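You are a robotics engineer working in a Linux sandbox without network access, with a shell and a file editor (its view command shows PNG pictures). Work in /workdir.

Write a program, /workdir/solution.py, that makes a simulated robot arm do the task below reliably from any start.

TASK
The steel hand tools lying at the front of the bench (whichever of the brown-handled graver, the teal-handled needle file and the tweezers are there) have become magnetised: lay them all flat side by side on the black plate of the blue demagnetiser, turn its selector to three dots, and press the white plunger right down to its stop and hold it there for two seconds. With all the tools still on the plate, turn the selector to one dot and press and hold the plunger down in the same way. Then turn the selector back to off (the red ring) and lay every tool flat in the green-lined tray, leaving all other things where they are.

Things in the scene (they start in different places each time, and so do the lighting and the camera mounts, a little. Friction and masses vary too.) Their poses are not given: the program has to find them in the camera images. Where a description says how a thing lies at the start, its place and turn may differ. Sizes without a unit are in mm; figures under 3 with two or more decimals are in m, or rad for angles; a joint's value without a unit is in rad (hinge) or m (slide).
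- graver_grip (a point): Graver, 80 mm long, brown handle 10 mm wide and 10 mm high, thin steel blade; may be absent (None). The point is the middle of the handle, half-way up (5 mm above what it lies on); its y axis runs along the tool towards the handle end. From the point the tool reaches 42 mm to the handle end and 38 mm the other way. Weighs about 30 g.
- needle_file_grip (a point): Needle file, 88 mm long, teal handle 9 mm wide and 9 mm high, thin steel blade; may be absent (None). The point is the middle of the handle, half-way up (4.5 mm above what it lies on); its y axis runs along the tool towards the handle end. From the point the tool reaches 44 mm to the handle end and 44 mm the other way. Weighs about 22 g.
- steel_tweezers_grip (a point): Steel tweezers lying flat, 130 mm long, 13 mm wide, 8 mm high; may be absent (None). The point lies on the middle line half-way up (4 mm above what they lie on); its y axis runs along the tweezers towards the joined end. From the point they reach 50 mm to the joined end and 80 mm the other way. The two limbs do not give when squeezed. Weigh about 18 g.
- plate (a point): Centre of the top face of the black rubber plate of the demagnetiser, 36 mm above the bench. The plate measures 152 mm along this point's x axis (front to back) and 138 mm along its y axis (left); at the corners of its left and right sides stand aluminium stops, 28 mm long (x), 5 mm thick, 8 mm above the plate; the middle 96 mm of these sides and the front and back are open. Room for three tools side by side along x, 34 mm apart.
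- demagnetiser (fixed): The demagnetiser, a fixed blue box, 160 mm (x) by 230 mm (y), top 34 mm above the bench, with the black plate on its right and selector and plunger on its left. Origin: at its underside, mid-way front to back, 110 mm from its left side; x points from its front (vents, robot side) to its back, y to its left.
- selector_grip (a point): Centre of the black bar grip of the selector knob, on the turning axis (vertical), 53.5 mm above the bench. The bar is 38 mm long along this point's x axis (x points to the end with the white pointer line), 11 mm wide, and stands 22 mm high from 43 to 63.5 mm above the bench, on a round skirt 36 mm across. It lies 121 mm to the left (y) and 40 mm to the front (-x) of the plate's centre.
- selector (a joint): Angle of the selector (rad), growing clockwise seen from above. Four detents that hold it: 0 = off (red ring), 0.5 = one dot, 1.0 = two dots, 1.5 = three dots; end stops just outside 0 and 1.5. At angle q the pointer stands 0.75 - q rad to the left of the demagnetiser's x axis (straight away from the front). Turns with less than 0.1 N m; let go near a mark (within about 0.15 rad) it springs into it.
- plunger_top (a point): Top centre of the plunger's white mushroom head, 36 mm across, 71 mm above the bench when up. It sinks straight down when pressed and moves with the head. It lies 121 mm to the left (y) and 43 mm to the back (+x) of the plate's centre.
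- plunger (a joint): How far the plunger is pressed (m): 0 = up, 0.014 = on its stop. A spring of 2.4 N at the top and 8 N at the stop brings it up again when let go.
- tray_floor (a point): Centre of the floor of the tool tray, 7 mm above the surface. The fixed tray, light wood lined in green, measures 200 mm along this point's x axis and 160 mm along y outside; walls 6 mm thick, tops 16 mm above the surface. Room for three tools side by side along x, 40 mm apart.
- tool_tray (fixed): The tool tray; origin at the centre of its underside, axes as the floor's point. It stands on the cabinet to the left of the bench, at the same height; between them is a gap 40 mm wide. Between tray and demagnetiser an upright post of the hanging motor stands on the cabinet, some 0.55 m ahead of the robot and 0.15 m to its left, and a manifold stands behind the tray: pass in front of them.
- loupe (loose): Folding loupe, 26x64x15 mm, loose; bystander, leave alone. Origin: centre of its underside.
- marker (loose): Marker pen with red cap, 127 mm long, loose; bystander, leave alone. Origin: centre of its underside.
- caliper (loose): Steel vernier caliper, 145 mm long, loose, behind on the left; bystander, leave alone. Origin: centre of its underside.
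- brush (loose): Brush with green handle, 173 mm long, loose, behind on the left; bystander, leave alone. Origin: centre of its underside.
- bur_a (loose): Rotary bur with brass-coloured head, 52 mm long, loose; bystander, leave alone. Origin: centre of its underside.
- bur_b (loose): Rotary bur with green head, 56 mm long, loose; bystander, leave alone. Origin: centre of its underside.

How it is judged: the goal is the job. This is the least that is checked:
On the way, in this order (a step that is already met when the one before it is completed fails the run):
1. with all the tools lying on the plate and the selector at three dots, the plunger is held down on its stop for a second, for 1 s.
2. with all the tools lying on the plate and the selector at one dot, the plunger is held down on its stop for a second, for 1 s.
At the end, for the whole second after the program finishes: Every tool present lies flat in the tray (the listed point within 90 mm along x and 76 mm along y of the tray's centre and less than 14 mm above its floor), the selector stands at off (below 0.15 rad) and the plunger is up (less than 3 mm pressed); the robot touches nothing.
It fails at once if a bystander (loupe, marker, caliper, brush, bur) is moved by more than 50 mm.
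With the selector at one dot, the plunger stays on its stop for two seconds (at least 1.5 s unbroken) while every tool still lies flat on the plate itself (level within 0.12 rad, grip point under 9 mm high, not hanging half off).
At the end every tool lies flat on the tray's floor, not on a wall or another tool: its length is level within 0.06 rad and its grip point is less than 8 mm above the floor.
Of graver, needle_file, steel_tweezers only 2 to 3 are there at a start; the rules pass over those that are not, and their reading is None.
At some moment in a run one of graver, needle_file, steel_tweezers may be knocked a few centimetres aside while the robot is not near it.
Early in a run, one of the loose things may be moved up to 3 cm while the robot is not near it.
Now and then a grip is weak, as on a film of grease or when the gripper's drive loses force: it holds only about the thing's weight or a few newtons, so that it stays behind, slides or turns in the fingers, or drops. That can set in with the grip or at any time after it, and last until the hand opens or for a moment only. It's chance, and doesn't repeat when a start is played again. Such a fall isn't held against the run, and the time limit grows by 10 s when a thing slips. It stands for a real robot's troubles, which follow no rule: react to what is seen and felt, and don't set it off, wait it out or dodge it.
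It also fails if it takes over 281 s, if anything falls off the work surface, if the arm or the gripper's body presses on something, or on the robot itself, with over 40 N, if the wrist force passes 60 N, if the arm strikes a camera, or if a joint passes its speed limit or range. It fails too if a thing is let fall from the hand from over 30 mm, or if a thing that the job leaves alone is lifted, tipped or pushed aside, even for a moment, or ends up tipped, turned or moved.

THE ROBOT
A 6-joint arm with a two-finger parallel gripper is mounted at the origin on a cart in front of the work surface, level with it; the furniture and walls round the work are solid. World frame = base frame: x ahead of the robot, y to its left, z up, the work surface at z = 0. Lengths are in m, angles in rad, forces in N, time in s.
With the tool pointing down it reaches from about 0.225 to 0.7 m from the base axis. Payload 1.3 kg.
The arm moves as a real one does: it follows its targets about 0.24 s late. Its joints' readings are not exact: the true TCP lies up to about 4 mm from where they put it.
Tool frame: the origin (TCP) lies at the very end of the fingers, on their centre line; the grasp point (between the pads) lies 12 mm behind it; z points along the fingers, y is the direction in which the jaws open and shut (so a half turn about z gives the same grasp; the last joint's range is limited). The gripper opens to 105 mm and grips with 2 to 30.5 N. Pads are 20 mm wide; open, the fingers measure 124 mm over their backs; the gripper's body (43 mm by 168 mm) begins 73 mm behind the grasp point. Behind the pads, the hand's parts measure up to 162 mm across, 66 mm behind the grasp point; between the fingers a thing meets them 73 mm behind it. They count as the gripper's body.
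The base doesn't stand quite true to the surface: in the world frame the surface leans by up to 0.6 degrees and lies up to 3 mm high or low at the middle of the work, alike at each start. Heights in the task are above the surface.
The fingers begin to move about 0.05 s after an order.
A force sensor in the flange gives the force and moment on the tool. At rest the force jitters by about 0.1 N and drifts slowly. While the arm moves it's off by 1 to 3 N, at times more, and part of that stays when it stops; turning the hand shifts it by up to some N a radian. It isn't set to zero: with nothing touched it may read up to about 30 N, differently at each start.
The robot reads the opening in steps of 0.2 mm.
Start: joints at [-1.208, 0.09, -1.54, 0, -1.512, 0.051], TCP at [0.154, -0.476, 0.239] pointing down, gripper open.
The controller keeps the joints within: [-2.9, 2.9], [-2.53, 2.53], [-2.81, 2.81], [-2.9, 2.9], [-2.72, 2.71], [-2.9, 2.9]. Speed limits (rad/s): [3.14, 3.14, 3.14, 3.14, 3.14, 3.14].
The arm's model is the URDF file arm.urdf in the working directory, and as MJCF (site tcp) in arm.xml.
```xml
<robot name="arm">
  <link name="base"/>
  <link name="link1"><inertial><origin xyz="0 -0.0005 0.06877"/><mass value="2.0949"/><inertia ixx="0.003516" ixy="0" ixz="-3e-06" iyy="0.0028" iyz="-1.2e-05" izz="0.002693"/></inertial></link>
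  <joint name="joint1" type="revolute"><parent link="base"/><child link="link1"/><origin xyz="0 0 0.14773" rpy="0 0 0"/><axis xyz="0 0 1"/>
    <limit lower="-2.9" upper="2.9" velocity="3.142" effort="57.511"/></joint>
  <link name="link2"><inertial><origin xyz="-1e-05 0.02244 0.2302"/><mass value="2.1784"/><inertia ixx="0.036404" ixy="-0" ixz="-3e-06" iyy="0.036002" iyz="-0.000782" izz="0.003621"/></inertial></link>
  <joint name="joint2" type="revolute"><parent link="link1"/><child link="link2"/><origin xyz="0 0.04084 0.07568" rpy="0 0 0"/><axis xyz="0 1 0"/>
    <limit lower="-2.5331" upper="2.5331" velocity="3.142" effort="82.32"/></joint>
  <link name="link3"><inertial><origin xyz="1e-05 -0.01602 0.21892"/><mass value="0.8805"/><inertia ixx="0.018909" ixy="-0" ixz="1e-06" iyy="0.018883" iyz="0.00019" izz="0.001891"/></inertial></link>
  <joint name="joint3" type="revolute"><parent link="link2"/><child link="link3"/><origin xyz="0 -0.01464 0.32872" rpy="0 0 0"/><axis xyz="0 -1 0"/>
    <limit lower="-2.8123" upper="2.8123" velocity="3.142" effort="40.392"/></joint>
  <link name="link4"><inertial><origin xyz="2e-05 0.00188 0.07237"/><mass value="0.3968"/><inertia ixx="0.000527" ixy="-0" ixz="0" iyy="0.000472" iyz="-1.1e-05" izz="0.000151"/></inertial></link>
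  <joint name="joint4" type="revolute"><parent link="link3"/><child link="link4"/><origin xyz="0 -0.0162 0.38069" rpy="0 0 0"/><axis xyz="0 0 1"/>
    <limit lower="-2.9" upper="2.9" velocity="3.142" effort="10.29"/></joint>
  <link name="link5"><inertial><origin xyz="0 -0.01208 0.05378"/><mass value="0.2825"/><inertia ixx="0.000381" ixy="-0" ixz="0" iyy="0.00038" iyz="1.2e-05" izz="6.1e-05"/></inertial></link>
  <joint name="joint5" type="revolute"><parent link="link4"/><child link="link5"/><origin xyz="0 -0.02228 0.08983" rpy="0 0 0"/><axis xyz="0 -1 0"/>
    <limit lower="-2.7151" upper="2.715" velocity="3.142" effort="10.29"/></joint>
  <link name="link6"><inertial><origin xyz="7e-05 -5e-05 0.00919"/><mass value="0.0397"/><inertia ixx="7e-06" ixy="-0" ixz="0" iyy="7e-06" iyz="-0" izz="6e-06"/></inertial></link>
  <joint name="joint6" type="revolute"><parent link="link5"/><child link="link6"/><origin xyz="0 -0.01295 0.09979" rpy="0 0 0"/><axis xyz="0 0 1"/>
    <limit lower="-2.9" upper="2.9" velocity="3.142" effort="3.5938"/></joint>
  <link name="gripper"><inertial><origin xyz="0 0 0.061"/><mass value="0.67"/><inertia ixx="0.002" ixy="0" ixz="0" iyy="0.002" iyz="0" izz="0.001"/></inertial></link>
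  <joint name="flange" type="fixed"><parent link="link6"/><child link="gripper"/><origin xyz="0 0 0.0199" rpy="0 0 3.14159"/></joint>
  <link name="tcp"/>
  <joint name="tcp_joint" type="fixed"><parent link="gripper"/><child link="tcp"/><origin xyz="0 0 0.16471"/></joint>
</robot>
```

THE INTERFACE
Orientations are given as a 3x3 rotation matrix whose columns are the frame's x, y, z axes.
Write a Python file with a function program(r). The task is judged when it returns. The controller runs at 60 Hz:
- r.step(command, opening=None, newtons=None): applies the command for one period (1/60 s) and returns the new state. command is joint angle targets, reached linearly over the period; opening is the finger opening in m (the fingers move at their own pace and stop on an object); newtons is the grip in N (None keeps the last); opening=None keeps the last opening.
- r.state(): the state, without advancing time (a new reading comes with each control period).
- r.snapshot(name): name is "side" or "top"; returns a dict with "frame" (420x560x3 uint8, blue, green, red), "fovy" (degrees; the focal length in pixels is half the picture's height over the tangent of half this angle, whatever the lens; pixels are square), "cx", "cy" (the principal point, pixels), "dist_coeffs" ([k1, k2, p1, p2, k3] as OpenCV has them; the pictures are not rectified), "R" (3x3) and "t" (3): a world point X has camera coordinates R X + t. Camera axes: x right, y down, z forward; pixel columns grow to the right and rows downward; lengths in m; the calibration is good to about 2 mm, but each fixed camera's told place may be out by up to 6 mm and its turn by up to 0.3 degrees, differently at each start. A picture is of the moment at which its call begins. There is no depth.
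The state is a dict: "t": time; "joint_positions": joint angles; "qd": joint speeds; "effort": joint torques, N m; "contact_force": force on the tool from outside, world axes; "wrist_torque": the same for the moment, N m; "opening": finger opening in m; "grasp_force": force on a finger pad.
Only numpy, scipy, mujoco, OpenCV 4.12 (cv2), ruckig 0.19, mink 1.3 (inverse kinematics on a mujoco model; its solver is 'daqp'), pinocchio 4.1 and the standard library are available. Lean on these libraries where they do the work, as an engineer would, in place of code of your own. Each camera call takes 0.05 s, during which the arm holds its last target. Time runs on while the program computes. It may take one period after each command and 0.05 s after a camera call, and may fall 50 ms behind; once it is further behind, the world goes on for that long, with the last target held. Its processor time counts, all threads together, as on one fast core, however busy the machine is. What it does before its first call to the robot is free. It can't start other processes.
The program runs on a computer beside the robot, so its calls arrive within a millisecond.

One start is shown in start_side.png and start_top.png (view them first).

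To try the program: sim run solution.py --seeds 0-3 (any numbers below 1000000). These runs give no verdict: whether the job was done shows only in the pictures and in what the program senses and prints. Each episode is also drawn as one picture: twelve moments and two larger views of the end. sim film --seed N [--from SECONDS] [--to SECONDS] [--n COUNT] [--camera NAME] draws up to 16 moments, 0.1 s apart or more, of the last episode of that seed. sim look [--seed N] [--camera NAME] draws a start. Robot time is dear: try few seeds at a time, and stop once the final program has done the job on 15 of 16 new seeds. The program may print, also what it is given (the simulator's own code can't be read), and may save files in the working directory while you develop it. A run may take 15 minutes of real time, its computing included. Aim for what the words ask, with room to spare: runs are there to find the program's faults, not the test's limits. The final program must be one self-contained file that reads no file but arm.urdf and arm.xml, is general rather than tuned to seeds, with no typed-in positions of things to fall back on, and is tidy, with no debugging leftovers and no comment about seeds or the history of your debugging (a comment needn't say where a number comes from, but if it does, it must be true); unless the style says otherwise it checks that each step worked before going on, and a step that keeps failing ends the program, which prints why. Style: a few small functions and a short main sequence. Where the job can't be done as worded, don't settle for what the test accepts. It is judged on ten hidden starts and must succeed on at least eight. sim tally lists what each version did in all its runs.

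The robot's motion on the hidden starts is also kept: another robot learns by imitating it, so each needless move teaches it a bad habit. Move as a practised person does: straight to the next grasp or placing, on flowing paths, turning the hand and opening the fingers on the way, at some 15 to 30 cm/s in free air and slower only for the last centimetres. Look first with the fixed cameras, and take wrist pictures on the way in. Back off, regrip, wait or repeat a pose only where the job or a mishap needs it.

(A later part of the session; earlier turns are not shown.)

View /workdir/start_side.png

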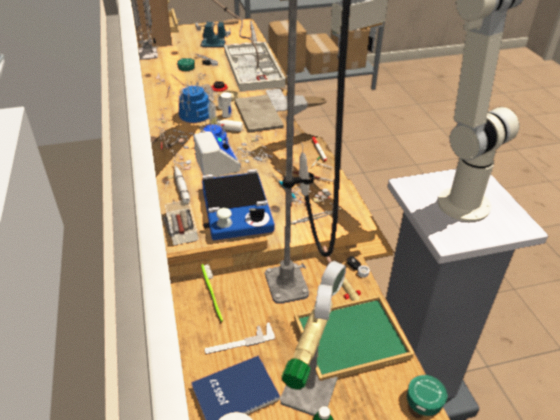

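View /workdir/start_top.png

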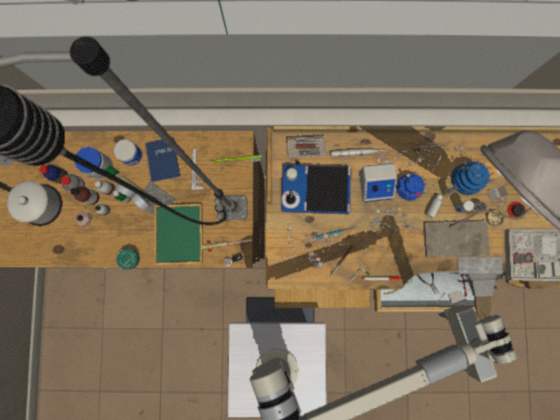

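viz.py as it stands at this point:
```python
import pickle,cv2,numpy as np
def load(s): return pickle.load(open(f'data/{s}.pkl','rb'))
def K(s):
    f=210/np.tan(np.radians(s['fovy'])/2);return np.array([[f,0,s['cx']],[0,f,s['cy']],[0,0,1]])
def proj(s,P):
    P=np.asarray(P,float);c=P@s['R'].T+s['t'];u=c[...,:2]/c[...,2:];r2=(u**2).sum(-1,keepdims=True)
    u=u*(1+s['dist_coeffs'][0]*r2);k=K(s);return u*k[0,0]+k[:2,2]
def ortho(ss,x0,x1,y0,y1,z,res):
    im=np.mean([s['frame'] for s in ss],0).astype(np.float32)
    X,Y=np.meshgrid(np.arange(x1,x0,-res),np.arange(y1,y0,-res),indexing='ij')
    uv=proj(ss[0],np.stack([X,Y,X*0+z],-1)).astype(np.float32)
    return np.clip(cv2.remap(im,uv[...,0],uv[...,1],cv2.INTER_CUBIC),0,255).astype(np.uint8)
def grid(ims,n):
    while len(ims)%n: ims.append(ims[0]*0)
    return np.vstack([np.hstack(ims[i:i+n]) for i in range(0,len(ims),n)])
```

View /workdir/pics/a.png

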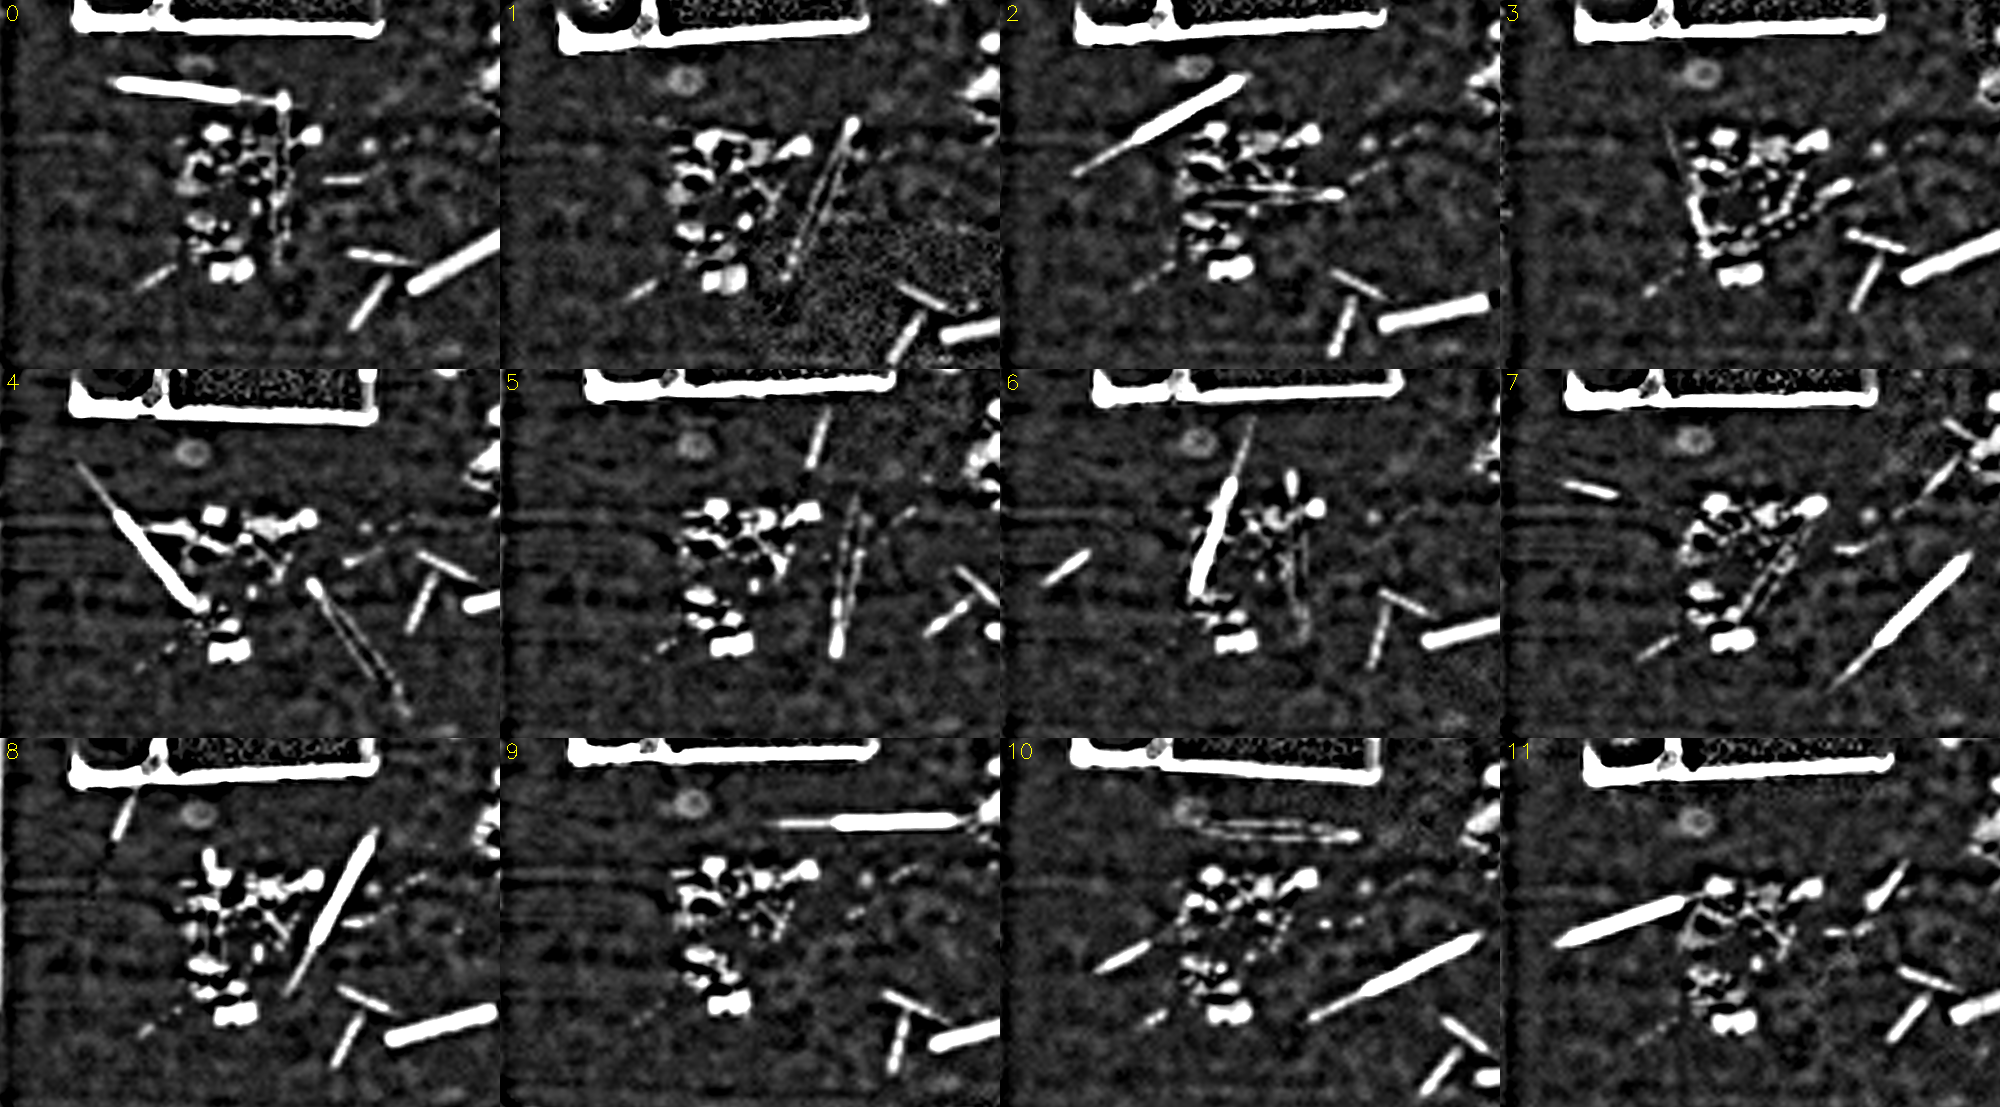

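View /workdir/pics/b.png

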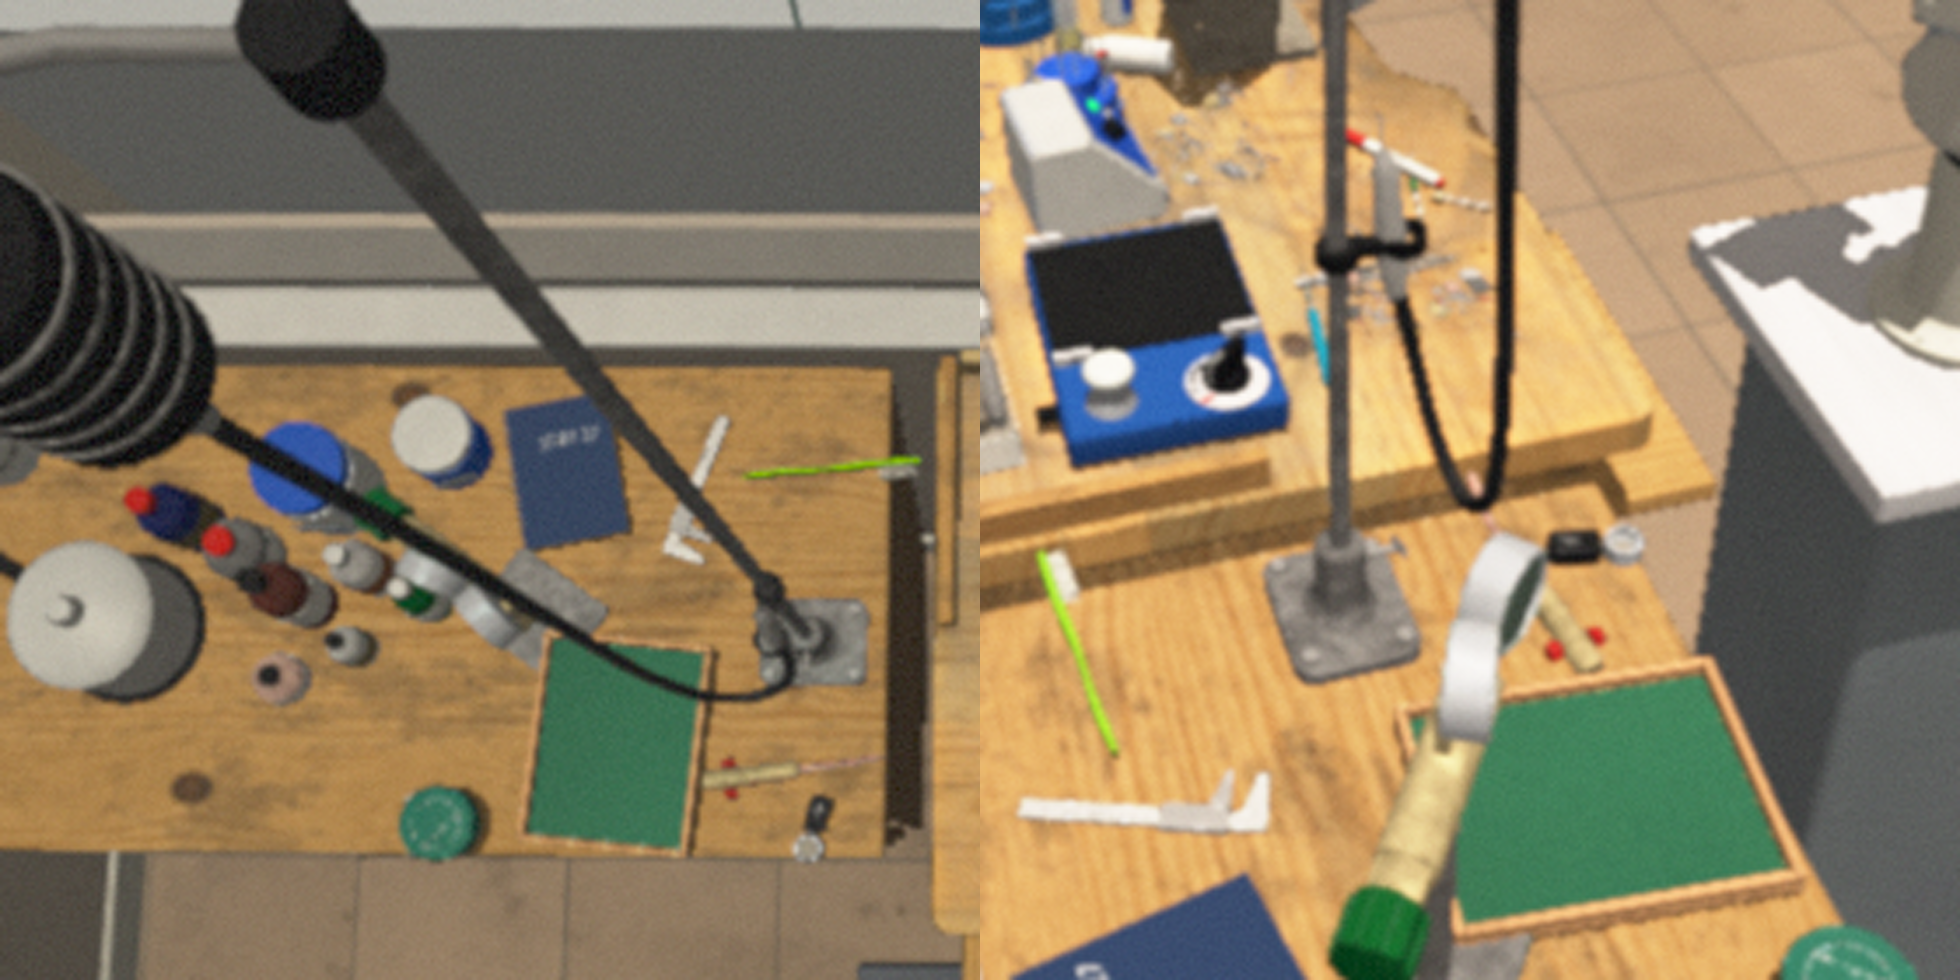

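```bash
cd /workdir; ls data | wc -l; python3 - <<'E'
from viz import *
d=load(0);T=d['top'][0];S=d['side'][0]
def ray(s,uv):
    u=cv2.undistortPoints(np.array([[uv]],float),K(s),s['dist_coeffs'])[0,0];v=s['R'].T@np.r_[u,1];return -s['R'].T@s['t'],v/np.linalg.norm(v)
def tri(a,b):
    (o1,d1),(o2,d2)=ray(T,(a[0]/3.5-.36,a[1]/3.5+19.64)),ray(S,((b[0]-980)/3.5+179.64,b[1]/3.5+119.64))
    t=np.linalg.lstsq(np.c_[d1,-d2],o2-o1,rcond=None)[0];p,q=o1+t[0]*d1,o2+t[1]*d2;return (p+q)/2,np.linalg.norm(p-q)
cab=np.array([(215,425),(400,530),(600,650),(660,685),(720,697),(770,688),(790,665),(775,640)],float)
cab=np.vstack([np.linspace(a,b,30) for a,b in zip(cab,cab[1:])])
for b in [(1507,5),(1505,200),(1502,400),(1480,505),(1430,410),(1400,300)]:
    r=[tri(a,b) for a in cab];i=np.argmin([x[1] for x in r]);print('cable',r[i][0].round(3),round(r[i][1],4))
for n,a,b in[('clamp',(767,590),(1335,255)),('gauge1',(485,615),(1500,590)),('gauge2',(430,570),(1470,680)),('green',(385,510),(1380,935))]:print(n,tri(a,b))
E
cat > probe.py <<'E'
import pickle,time,numpy as np,mujoco
m=mujoco.MjModel.from_xml_path('arm.xml');d=mujoco.MjData(m)
from scipy.spatial.transform import Rotation as Ro
def fk(q):
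    d.qpos[:]=q;mujoco.mj_kinematics(m,d);mujoco.mj_comPos(m,d);return d.site_xpos[0].copy(),d.site_xmat[0].reshape(3,3).copy()
def ik(p,q):
    c,s=np.cos(p[3]),np.sin(p[3]);R=np.array([[c,s,0],[s,-c,0],[0,0,-1]]);J=np.zeros((6,6))
    for _ in range(3):
        x,Q=fk(q);mujoco.mj_jacSite(m,d,J[:3],J[3:],0)
        q=q+np.linalg.solve(J,np.r_[p[:3]-x,Ro.from_matrix(R@Q.T).as_rotvec()])
    return q
def program(r):
    L=[];S=[];s=r.state();q=s['joint_positions'];x,R=fk(q);p=np.r_[x,np.arctan2(R[1,0],R[0,0])];print(p,R)
    def step(pp,o=None,n=None):
        nonlocal q,s,p
        p=np.array(pp,float);q=ik(p,q);s=r.step(q,o,n);L.append(np.r_[s['t'],p,fk(s['joint_positions'])[0],s['contact_force'],s['opening'],s['grasp_force']])
    def go(g,T,o=None):
        a=p.copy()
        for u in np.linspace(0,1,int(T*60)):step(a+(np.array(g)-a)*(10*u**3-15*u**4+6*u**5),o)
    def snap():
        go(p,.6);S.append(dict(top=r.snapshot('top'),side=r.snapshot('side'),p=p.copy(),q=s['joint_positions']));print(q.round(2))
    y=p[3]
    snap()
    go([.36,-.30,.12,y+.6],1.5,.04);snap()
    go([.40,-.15,.08,y+1.2],1.2);snap()
    go([.40,-.15,.08,y],1.2);snap()
    go([.33,-.02,.015,y],1.3,0.03);snap()
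    f0=s['contact_force'][2]
    while s['contact_force'][2]-f0<3 and p[2]>-.02: step(p-[0,0,.01/60,0])
    print('touch',s['t'])
    go(p,1);go(p+[0,0,.1,0],.8,0)
    go([.56,-.17,.12,y+1.2],1.2,.105);snap()
    pickle.dump((np.array(L),S),open('data/probe.pk','wb'))
E
sim run probe.py --seeds 0; python3 - <<'E'
from viz import *
np.set_printoptions(suppress=True,precision=4,linewidth=200)
L,S=pickle.load(open('data/probe.pk','rb'))
print(L[36:170:5])
i=np.argmax(L[:,10]-L[0,10]>5);print(L[i-80:i+120:4])
cv2.imwrite('pics/a.png',grid([cv2.resize(s['top']['frame'][140:420,240:540],None,fx=2.2,fy=2.2,interpolation=cv2.INTER_CUBIC) for s in S],3))
cv2.imwrite('pics/b.png',grid([cv2.resize(s['side']['frame'][0:280,180:480],None,fx=2.2,fy=2.2,interpolation=cv2.INTER_CUBIC) for s in S],3))
E
```

View /workdir/pics/a.png

View /workdir/pics/b.png

```text
72
cable [0.443 0.163 0.424] 0.0001
cable [0.471 0.246 0.365] 0.0
cable [0.469 0.249 0.236] 0.0036
cable [0.476 0.248 0.158] 0.0001
cable [0.56  0.398 0.38 ] 0.0001
cable [0.493 0.15  0.233] 0.0002
clamp (array([0.53658628, 0.15981817, 0.28269651]), np.float64(0.004699901507517177))
gauge1 (array([0.5217018 , 0.38726355, 0.24725388]), np.float64(0.005825177220518219))
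gauge2 (array([0.55528958, 0.43362702, 0.24734796]), np.float64(0.010774263851634096))
green (array([0.6191331 , 0.50200994, 0.1768096 ]), np.float64(0.013182913569691987))
seed 0: ran (15.45 s)
  peaks (forces smoothed over 0.04 s; joint_speed as a share of its limit): {'wrist_N': 23.64, 'joint_speed': 0.66}
  printed:
    [ 0.15389102 -0.47570355  0.23817105 -1.25800178] [[ 3.07718715e-01 -9.51477366e-01 -1.23446546e-04]
     [-9.51477142e-01 -3.07718728e-01  6.58003407e-04]
     [-6.64062163e-04 -8.50233965e-05 -9.99999776e-01]]
    [-1.21  0.09 -1.54 -0.   -1.51  0.05]
    [-0.64  0.06 -1.82 -0.   -1.25  0.02]
    [-0.3  -0.02 -2.   -0.   -1.16 -0.24]
    [-0.3  -0.02 -2.    0.   -1.16  0.96]
    [ 0.02 -0.22 -2.34  0.   -1.02  1.27]
    touch 10.45
    [-0.25  0.41 -1.42  0.   -1.31 -0.19]
seed 0 drawn, picture: /workdir/pics/film_75_0.png
1 run
[[  0.7167   0.1539  -0.4757   0.2382  -1.258    0.1539  -0.4758   0.2382   7.982   15.5538 -25.9058   0.1052   0.    ]
 [  0.8      0.1542  -0.4754   0.238   -1.257    0.154   -0.4759   0.2382   7.747   15.6066 -25.6068   0.1002   0.    ]
 [  0.8833   0.1563  -0.4736   0.2368  -1.2509   0.154   -0.4759   0.2382   7.8649  15.5148 -25.9192   0.0841   0.    ]
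 [  0.9667   0.1614  -0.4693   0.2338  -1.236    0.1543  -0.4761   0.2386   7.4811  15.0575 -26.2845   0.0655   0.    ]
 [  1.05     0.1701  -0.4619   0.2289  -1.2108   0.1564  -0.475    0.2385   7.2919  15.1148 -25.8442   0.0474   0.    ]
 [  1.1333   0.1825  -0.4513   0.2218  -1.1748   0.1606  -0.4713   0.2358   7.4703  15.5893 -25.9202   0.0412   0.    ]
 [  1.2167   0.1983  -0.4378   0.2127  -1.1287   0.1678  -0.465    0.2312   7.5323  15.3632 -26.2851   0.0402   0.    ]
 [  1.3      0.2169  -0.422    0.202   -1.0745   0.1782  -0.4561   0.2249   5.7535  15.0046 -25.9111   0.0399   0.    ]
 [  1.3833   0.2375  -0.4044   0.1902  -1.0145   0.1918  -0.445    0.2173   6.6293  16.3205 -25.6375   0.0399   0.    ]
 [  1.4667   0.2591  -0.386    0.1778  -0.9517   0.2083  -0.4315   0.2081   5.8308  15.3613 -25.9284   0.0399   0.    ]
 [  1.55     0.2806  -0.3677   0.1655  -0.8892   0.2269  -0.4162   0.1976   5.263   15.959  -25.6297   0.0399   0.    ]
 [  1.6333   0.3009  -0.3504   0.1539  -0.8301   0.247   -0.3995   0.1863   4.9327  15.2253 -24.7595   0.0399   0.    ]
 [  1.7167   0.319   -0.3349   0.1435  -0.7773   0.2674  -0.3823   0.1747   4.9936  16.7514 -26.0575   0.0399   0.    ]
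 [  1.8      0.3342  -0.322    0.1348  -0.7332   0.2872  -0.3654   0.1641   3.318   15.7479 -26.4999   0.0399   0.    ]
 [  1.8833   0.3458  -0.3121   0.1281  -0.6993   0.3058  -0.3497   0.1556   3.8819  15.0898 -26.1697   0.0399   0.    ]
 [  1.9667   0.3538  -0.3053   0.1236  -0.6762   0.322   -0.3357   0.147    3.813   14.6263 -26.1892   0.0399   0.    ]
 [  2.05     0.3582  -0.3016   0.121   -0.6633   0.3351  -0.3239   0.1394   3.582   15.0632 -26.1112   0.0399   0.    ]
 [  2.1333   0.3598  -0.3001   0.1201  -0.6585   0.345   -0.3148   0.1334   2.2004  15.2577 -25.8179   0.0399   0.    ]
 [  2.2167   0.36    -0.3      0.12    -0.658    0.3518  -0.3085   0.129    1.3686  14.6027 -25.9836   0.0399   0.    ]
 [  2.3      0.36    -0.3      0.12    -0.658    0.3557  -0.3047   0.1255   1.7408  15.4542 -25.7701   0.0399   0.    ]
 [  2.3833   0.36    -0.3      0.12    -0.658    0.3577  -0.3026   0.1232   1.6108  14.5983 -26.4167   0.0399   0.    ]
 [  2.4667   0.36    -0.3      0.12    -0.658    0.3587  -0.3015   0.1218   1.8921  14.9416 -25.8407   0.0399   0.    ]
 [  2.55     0.36    -0.3      0.12    -0.658    0.3593  -0.3009   0.1211   1.7565  14.5159 -26.0585   0.0399   0.    ]
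 [  2.6333   0.36    -0.3      0.12    -0.658    0.3596  -0.3006   0.1206   1.6082  14.8388 -25.6575   0.0399   0.    ]
 [  2.7167   0.36    -0.3      0.12    -0.658    0.3598  -0.3004   0.1204   1.7848  15.0584 -25.9735   0.0399   0.    ]
 [  2.8      0.36    -0.3      0.12    -0.658    0.3599  -0.3002   0.1202   2.0128  14.5954 -25.9178   0.0399   0.    ]
 [  2.9833   0.3601  -0.2998   0.1199  -0.657    0.36    -0.3001   0.1201   1.8528  14.6728 -25.7279   0.0399   0.    ]]
[[  9.1333   0.33    -0.02     0.0107  -1.258    0.331   -0.02     0.0144   7.7134  15.2432 -25.7231   0.03     0.    ]
 [  9.2      0.33    -0.02     0.01    -1.258    0.3311  -0.02     0.0139   7.8919  15.103  -25.876    0.03     0.    ]
 [  9.2667   0.33    -0.02     0.0093  -1.258    0.3309  -0.02     0.0129   8.2726  15.4434 -25.4747   0.03     0.    ]
 [  9.3333   0.33    -0.02     0.0087  -1.258    0.3306  -0.02     0.0119   8.1407  15.6292 -25.8353   0.03     0.    ]
 [  9.4      0.33    -0.02     0.008   -1.258    0.3304  -0.02     0.0109   8.0345  15.3941 -25.7744   0.03     0.    ]
 [  9.4667   0.33    -0.02     0.0073  -1.258    0.3303  -0.02     0.01     8.0437  15.1805 -25.7979   0.03     0.    ]
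 [  9.5333   0.33    -0.02     0.0067  -1.258    0.3302  -0.02     0.0092   8.3465  15.3078 -26.1826   0.03     0.    ]
 [  9.6      0.33    -0.02     0.006   -1.258    0.3301  -0.02     0.0084   8.1371  15.2956 -25.4062   0.03     0.    ]
 [  9.6667   0.33    -0.02     0.0053  -1.258    0.3301  -0.02     0.0077   7.5222  15.0551 -25.6074   0.03     0.    ]
 [  9.7333   0.33    -0.02     0.0047  -1.258    0.33    -0.02     0.007    7.8821  15.4588 -25.8778   0.03     0.    ]
 [  9.8      0.33    -0.02     0.004   -1.258    0.33    -0.02     0.0063   7.9583  15.6066 -25.8271   0.03     0.    ]
 [  9.8667   0.33    -0.02     0.0033  -1.258    0.33    -0.02     0.0056   7.8124  15.4042 -25.9323   0.03     0.    ]
 [  9.9333   0.33    -0.02     0.0027  -1.258    0.33    -0.02     0.0049   7.5464  15.5847 -25.6698   0.03     0.    ]
 [ 10.       0.33    -0.02     0.002   -1.258    0.33    -0.02     0.0043   7.9578  15.3628 -25.704    0.03     0.    ]
 [ 10.0667   0.33    -0.02     0.0013  -1.258    0.33    -0.02     0.0036   7.8579  15.4216 -25.5868   0.03     0.    ]
 [ 10.1333   0.33    -0.02     0.0007  -1.258    0.33    -0.02     0.0029   8.2869  15.5581 -25.8746   0.03     0.    ]
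 [ 10.2      0.33    -0.02    -0.      -1.258    0.33    -0.02     0.0023   7.8579  15.5301 -25.7522   0.03     0.    ]
 [ 10.2667   0.33    -0.02    -0.0007  -1.258    0.33    -0.02     0.0016   7.8332  15.676  -25.9527   0.03     0.    ]
 [ 10.3333   0.33    -0.02    -0.0013  -1.258    0.33    -0.02     0.0009   8.1255  15.5671 -25.8861   0.03     0.    ]
 [ 10.4      0.33    -0.02    -0.002   -1.258    0.33    -0.02     0.0003   7.7761  15.7404 -25.6393   0.03     0.    ]
 [ 10.4667   0.33    -0.02    -0.0025  -1.258    0.33    -0.02    -0.0001   5.7162  16.2429 -18.9356   0.03     3.3001]
 [ 10.5333   0.33    -0.02    -0.0025  -1.258    0.3301  -0.02    -0.0002   2.9651  16.4672 -13.6032   0.03     6.1294]
 [ 10.6      0.33    -0.02    -0.0025  -1.258    0.3301  -0.02    -0.0002   1.3375  16.7229  -9.5555   0.03     7.8999]
 [ 10.6667   0.33    -0.02    -0.0025  -1.258    0.3301  -0.02    -0.0002  -0.1285  16.854   -7.6256   0.03     9.0173]
 [ 10.7333   0.33    -0.02    -0.0025  -1.258    0.3301  -0.02    -0.0002  -1.1819  16.7824  -6.7878   0.03     9.6978]
 [ 10.8      0.33    -0.02    -0.0025  -1.258    0.3301  -0.02    -0.0002  -1.6177  16.9821  -5.7209   0.03    10.0949]
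 [ 10.8667   0.33    -0.02    -0.0025  -1.258    0.3301  -0.02    -0.0002  -1.7473  16.9863  -5.0739   0.03    10.334 ]
 [ 10.9333   0.33    -0.02    -0.0025  -1.258    0.3301  -0.02    -0.0002  -1.9125  16.3532  -4.9461   0.03    10.4683]
 [ 11.       0.33    -0.02    -0.0025  -1.258    0.3302  -0.02    -0.0002  -1.8749  16.4066  -4.8784   0.03    10.5521]
 [ 11.0667   0.33    -0.02    -0.0025  -1.258    0.3302  -0.02    -0.0002  -2.2119  16.5415  -4.5752   0.03    10.6013]
 [ 11.1333   0.33    -0.02    -0.0025  -1.258    0.3302  -0.02    -0.0002  -2.0677  15.9296  -4.6705   0.03    10.6333]
 [ 11.2      0.33    -0.02    -0.0025  -1.258    0.3302  -0.02    -0.0002  -2.1209  16.3368  -4.3702   0.03    10.6501]
 [ 11.2667   0.33    -0.02    -0.0025  -1.258    0.3302  -0.02    -0.0002  -2.2782  16.446   -4.4626   0.03    10.6559]
 [ 11.3333   0.33    -0.02    -0.0025  -1.258    0.3302  -0.02    -0.0002  -2.3723  16.3429  -4.4091   0.03    10.6619]
 [ 11.4      0.33    -0.02    -0.0025  -1.258    0.3302  -0.02    -0.0002  -2.4936  16.2311  -4.0012   0.03    10.6651]
 [ 11.4667   0.33    -0.02    -0.0025  -1.258    0.3302  -0.02    -0.0002  -2.5753  16.4286  -4.5025   0.03    10.6678]
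 [ 11.5333   0.33    -0.02    -0.002   -1.258    0.3313  -0.0197  -0.0002   5.7828  19.7457 -13.9715   0.0273   5.8005]
 [ 11.6      0.33    -0.02     0.0013  -1.258    0.3329  -0.0194  -0.0003   9.624   16.3979 -17.3557   0.0159   4.3468]
 [ 11.6667   0.33    -0.02     0.0084  -1.258    0.3328  -0.0195  -0.0003   9.4685  15.6525 -17.4915   0.0045   4.1849]
 [ 11.7333   0.33    -0.02     0.0195  -1.258    0.3313  -0.0195  -0.0002  11.3956  15.48   -23.5226   0.0012   1.2644]
 [ 11.8      0.33    -0.02     0.0337  -1.258    0.3276  -0.0196   0.0014   8.4767  15.7274 -26.4244   0.0005   0.    ]
 [ 11.8667   0.33    -0.02     0.0495  -1.258    0.3255  -0.0196   0.0066   6.9436  15.2516 -27.1051   0.0005   0.    ]
 [ 11.9333   0.33    -0.02     0.065   -1.258    0.3252  -0.0196   0.0157   8.7666  14.9663 -26.9934   0.0005   0.    ]
 [ 12.       0.33    -0.02     0.0786  -1.258    0.3258  -0.0196   0.0276   8.0766  15.0099 -27.3088   0.0005   0.    ]
 [ 12.0667   0.33    -0.02     0.0888  -1.258    0.3266  -0.0196   0.0407   8.3668  15.2116 -26.8172   0.0005   0.    ]
 [ 12.1333   0.33    -0.02     0.0949  -1.258    0.3273  -0.0196   0.0538   7.8863  15.4179 -26.9654   0.0005   0.    ]
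 [ 12.2      0.33    -0.02     0.0973  -1.258    0.3279  -0.0196   0.0657   8.0871  15.1766 -25.4325   0.0005   0.    ]
 [ 12.2667   0.33    -0.02     0.0975  -1.258    0.3281  -0.0195   0.0752   7.4414  15.6113 -26.4831   0.0005   0.    ]
 [ 12.3333   0.3304  -0.0202   0.0975  -1.256    0.3281  -0.0195   0.0821   8.1057  15.9786 -25.6668   0.003    0.    ]
 [ 12.4      0.3328  -0.0218   0.0978  -1.2436   0.3284  -0.0195   0.0872   7.2182  15.8378 -26.737    0.0146   0.    ]]
```

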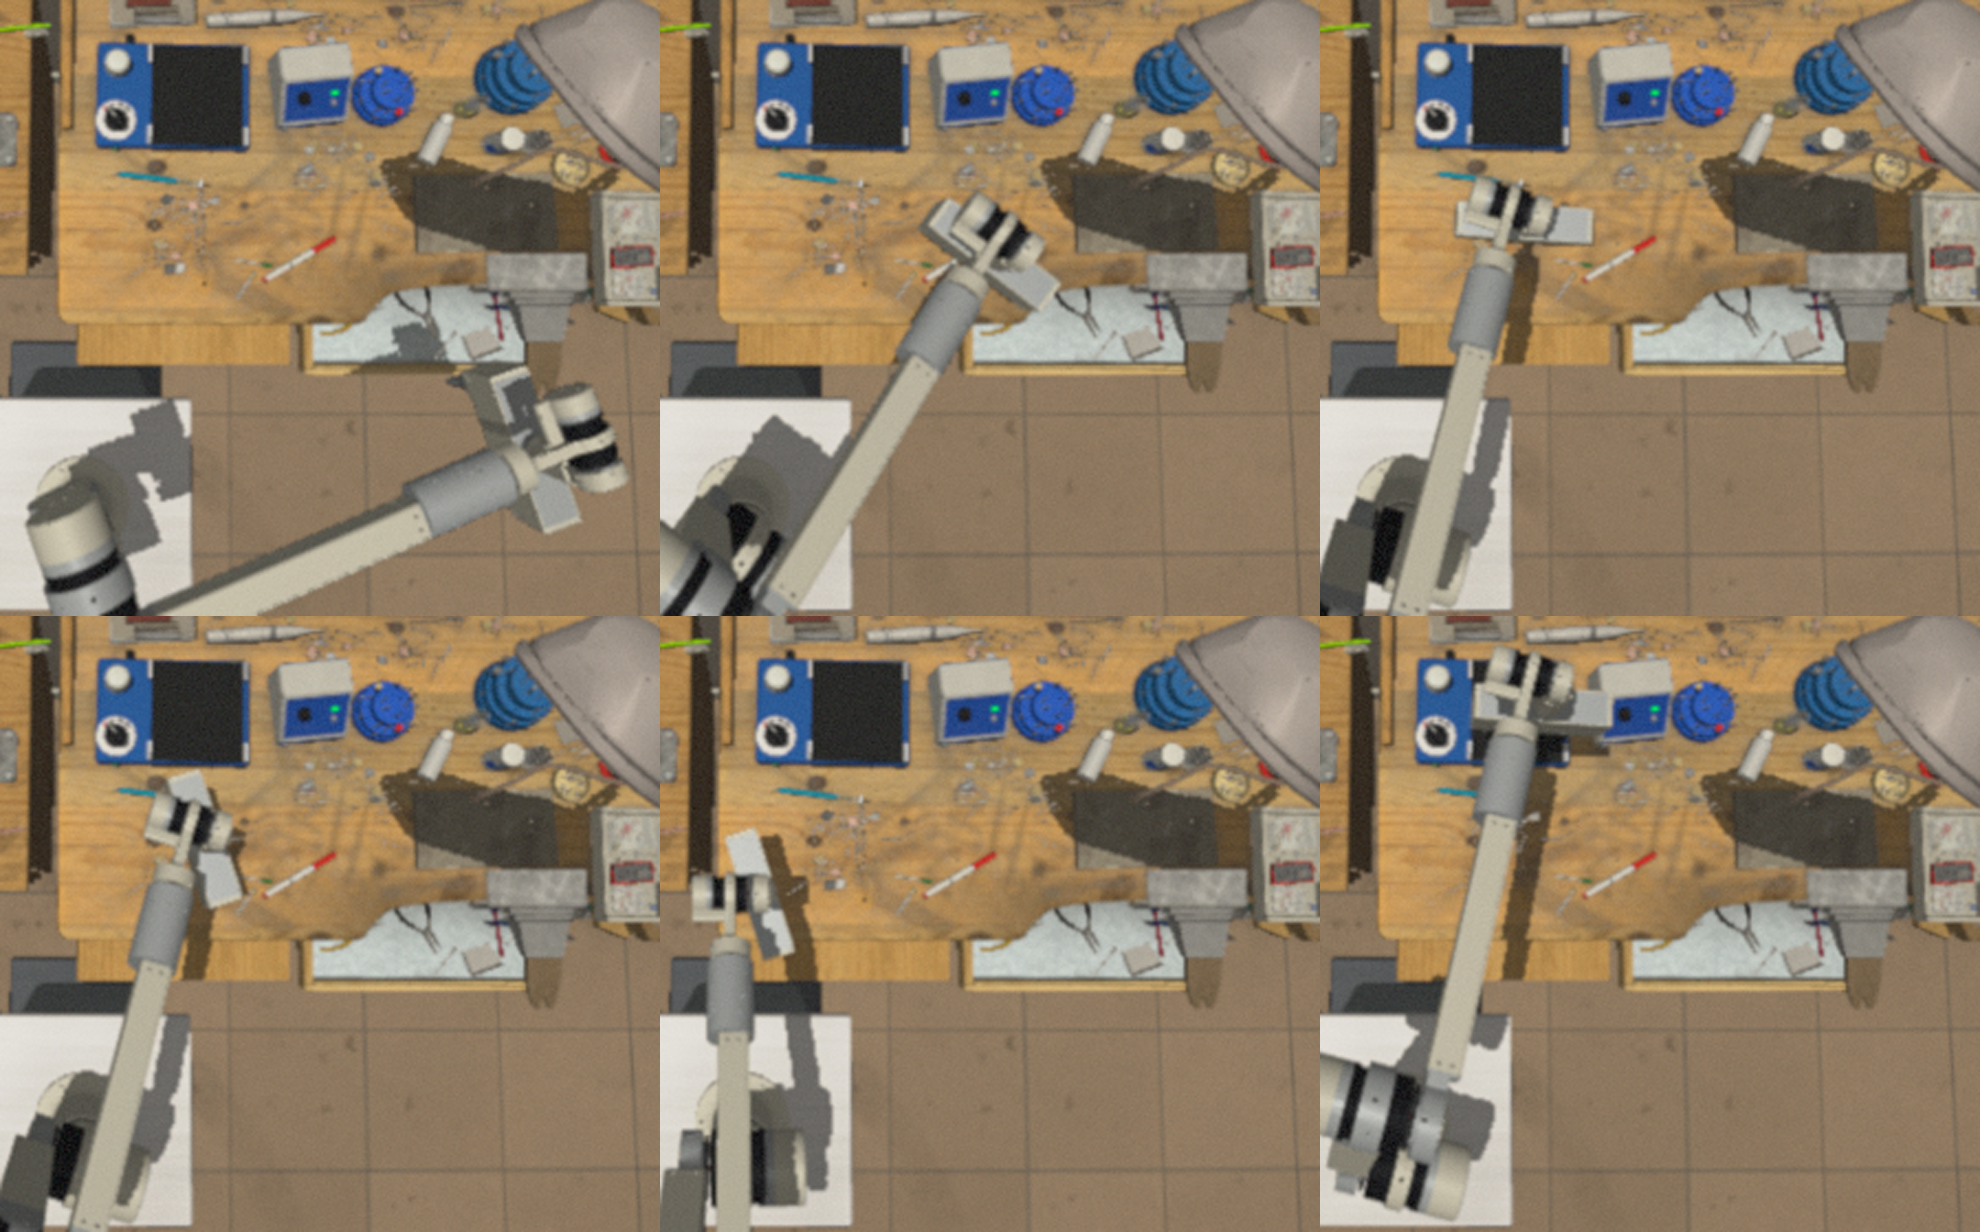

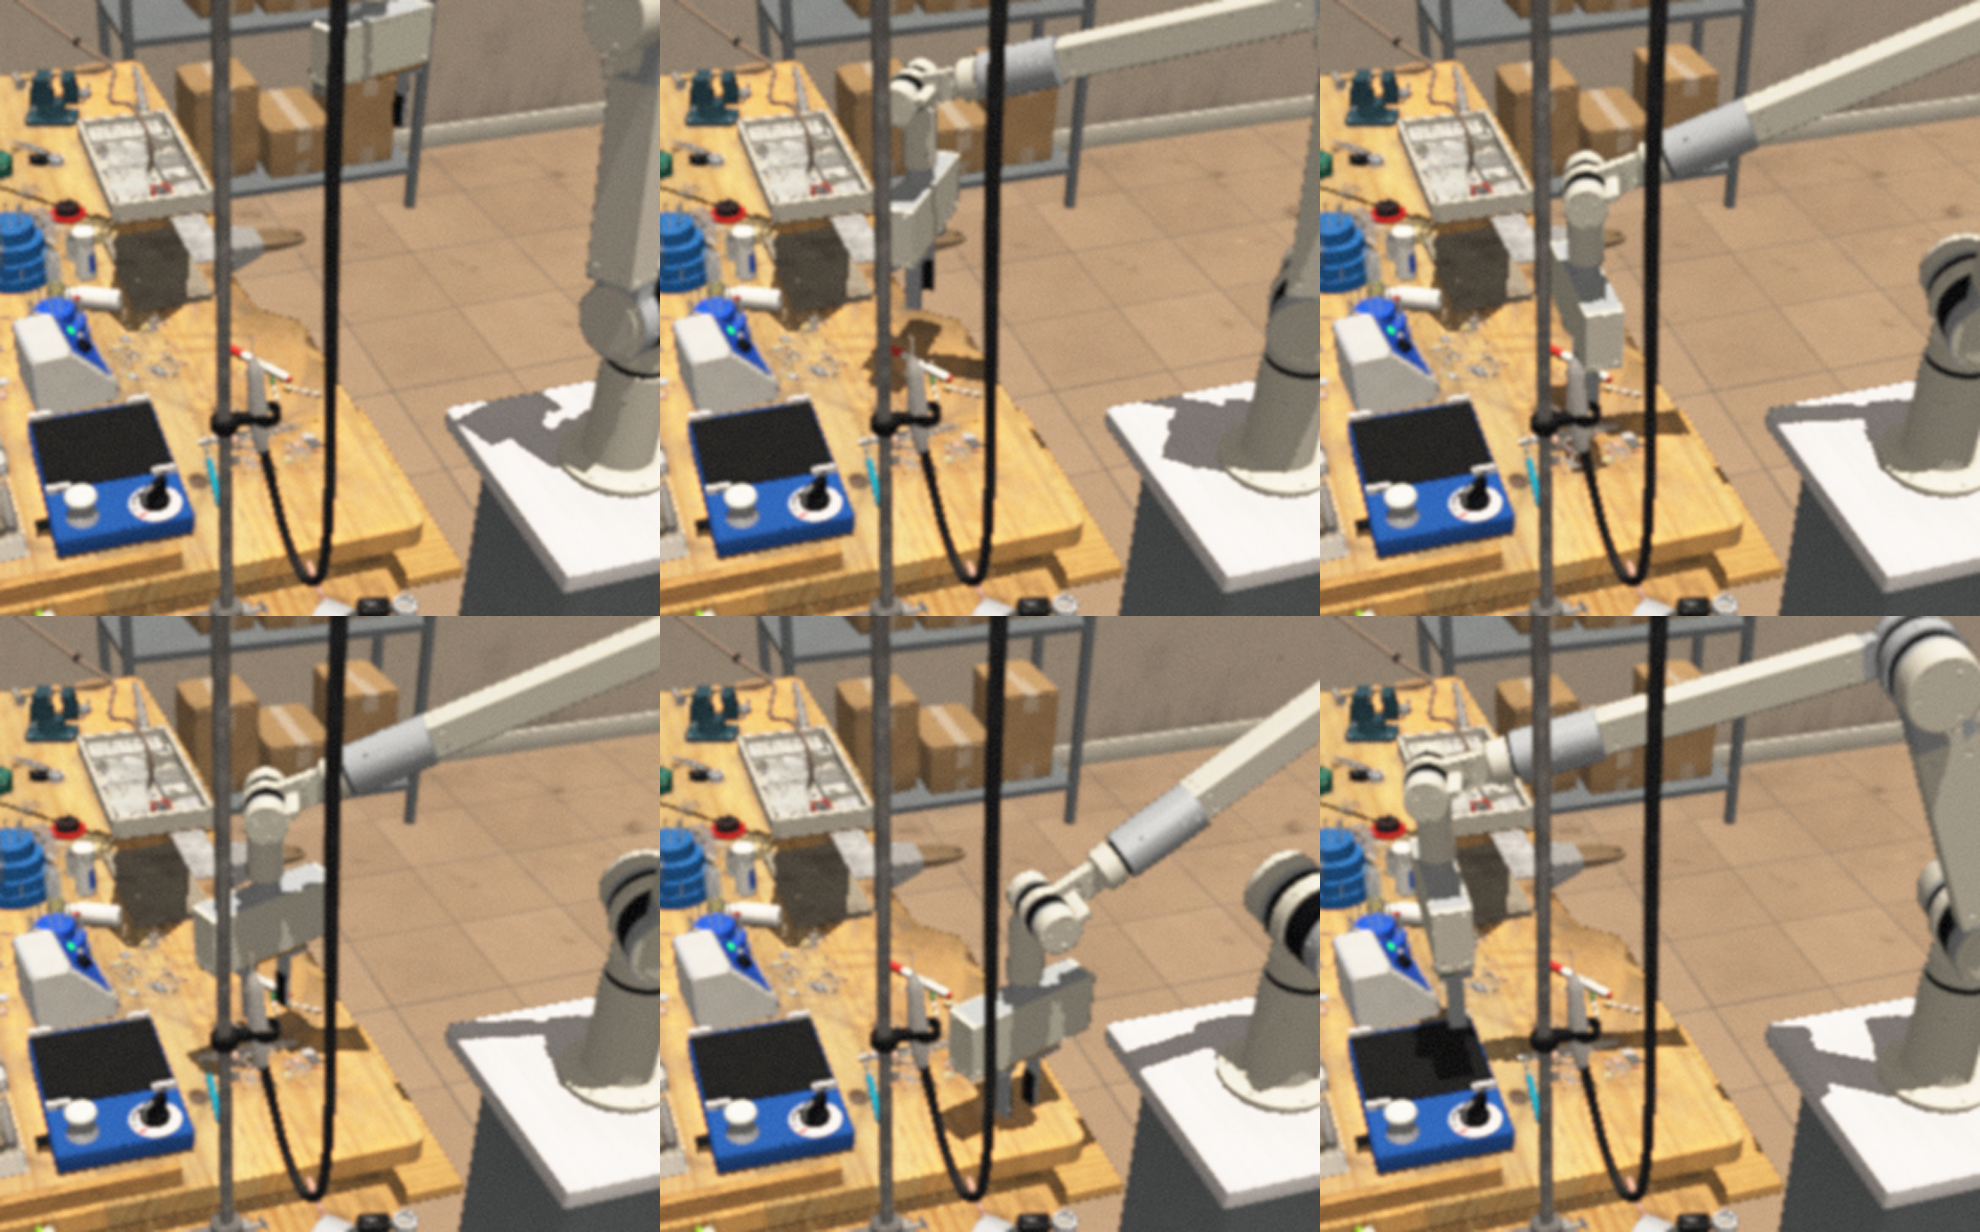

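```bash
cd /workdir; cat > cal.py <<'E'
from viz import *
from scipy.ndimage import map_coordinates
np.set_printoptions(suppress=True,precision=1,linewidth=200)
def edges(ss):
    im=np.mean([s['frame'] for s in ss],0)[...,0];out=[]
    t=np.arange(-.022,.022,.0005)
    for n in([1,0,0],[0,1,0],[0,-1,0]):
        n=np.array(n,float);a=np.cross([0,0,1],n);e=[]
        for u in np.linspace(-.13,.13,27):
            uv=proj(ss[0],(0.16+t[:,None])*n+u*a);v=map_coordinates(im,uv.T[::-1],order=3,mode='nearest');g=-np.gradient(v);e.append(t[g.argmax()])
        out+= [np.median(e)*1000,np.median(abs(e-np.median(e)))*1000]
    return out
def hp(s):
    a=ortho(load(s)['top'],.27,.80,-.5,.04,0,.001).astype(np.float32);c=a[...,0]/(a[...,1]+1);c=np.clip(c,0,.9);return c-cv2.GaussianBlur(c,(0,0),10)
ref=hp(9);R=[]
for s in range(72):
    h=hp(s);m=cv2.matchTemplate(h[270:490,120:330],ref[290:470,140:310],cv2.TM_CCOEFF_NORMED);m=cv2.resize(m,None,fx=5,fy=5,interpolation=cv2.INTER_CUBIC);l=cv2.minMaxLoc(m)[3]
    R.append(edges(load(s)['top'])+[20-(l[1]-2)/5,20-(l[0]-2)/5])
R=np.array(R);np.save('data/off.npy',R);print(R[:20]);print(R.mean(0),R.std(0))
e=np.c_[R[:,6]-R[:,0],R[:,7]-(R[:,2]-R[:,4])/2];print(e.std(0),abs(e-e.mean(0)).max(0))
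E
python3 cal.py
```

```text
[[ -6.    0.    1.    0.5  -4.    0.5  -3.6  -2. ]
 [-13.    0.5   5.    0.5  -9.    0.5 -10.8   4.8]
 [ -5.    0.5   1.    0.5  -6.5   3.5  -2.2  -1.2]
 [-10.5   0.   -7.5   0.    5.    0.5  -7.4  -7.6]
 [-14.    0.5   2.    1.   -5.    0.5 -13.4   0.2]
 [ -9.5   0.5  -1.    0.5  -3.    0.5  -8.4  -1.6]
 [ -9.5   0.5  -5.    1.    2.5   0.5  -5.8  -5.4]
 [ -7.5   0.5  -2.    0.   -0.5   1.   -4.6  -1.8]
 [-11.    0.5  -2.5   1.    0.5   0.5  -8.2  -3.8]
 [ -2.    0.5   1.5   0.5  -5.5   0.5   0.    0. ]
 [ -9.5   0.5   1.5   0.5  -4.5   0.5  -7.4   0.8]
 [-16.    0.5  -2.5   0.5  -0.5   0.  -15.   -3.4]
 [ -8.    0.5   4.    0.5  -7.    0.5  -6.8   2.2]
 [ -6.    0.5   1.5   0.5  -3.5   0.5  -3.2  -0.8]
 [-12.5   0.5   2.5   0.5  -5.5   0.5  -8.4   3.4]
 [-11.    0.    1.    0.5  -3.5   0.5  -7.6   1.2]
 [-12.5   0.5  -6.5   0.5   3.5   0.5  -9.8  -7.4]
 [-15.    0.5   1.5   1.   -5.    0.5 -12.4   1. ]
 [ -7.    0.5   3.5   0.5  -8.    0.5  -5.2   4.6]
 [ -5.5   0.5   4.5   0.   -7.5   0.5  -3.4   5.2]]
[-9.6  0.4 -1.5  0.5 -1.4  0.6 -7.1 -2.1] [4.3 0.2 4.4 0.3 4.4 0.4 4.3 4.1]
[0.8 1.2] [1.9 2.9]
```

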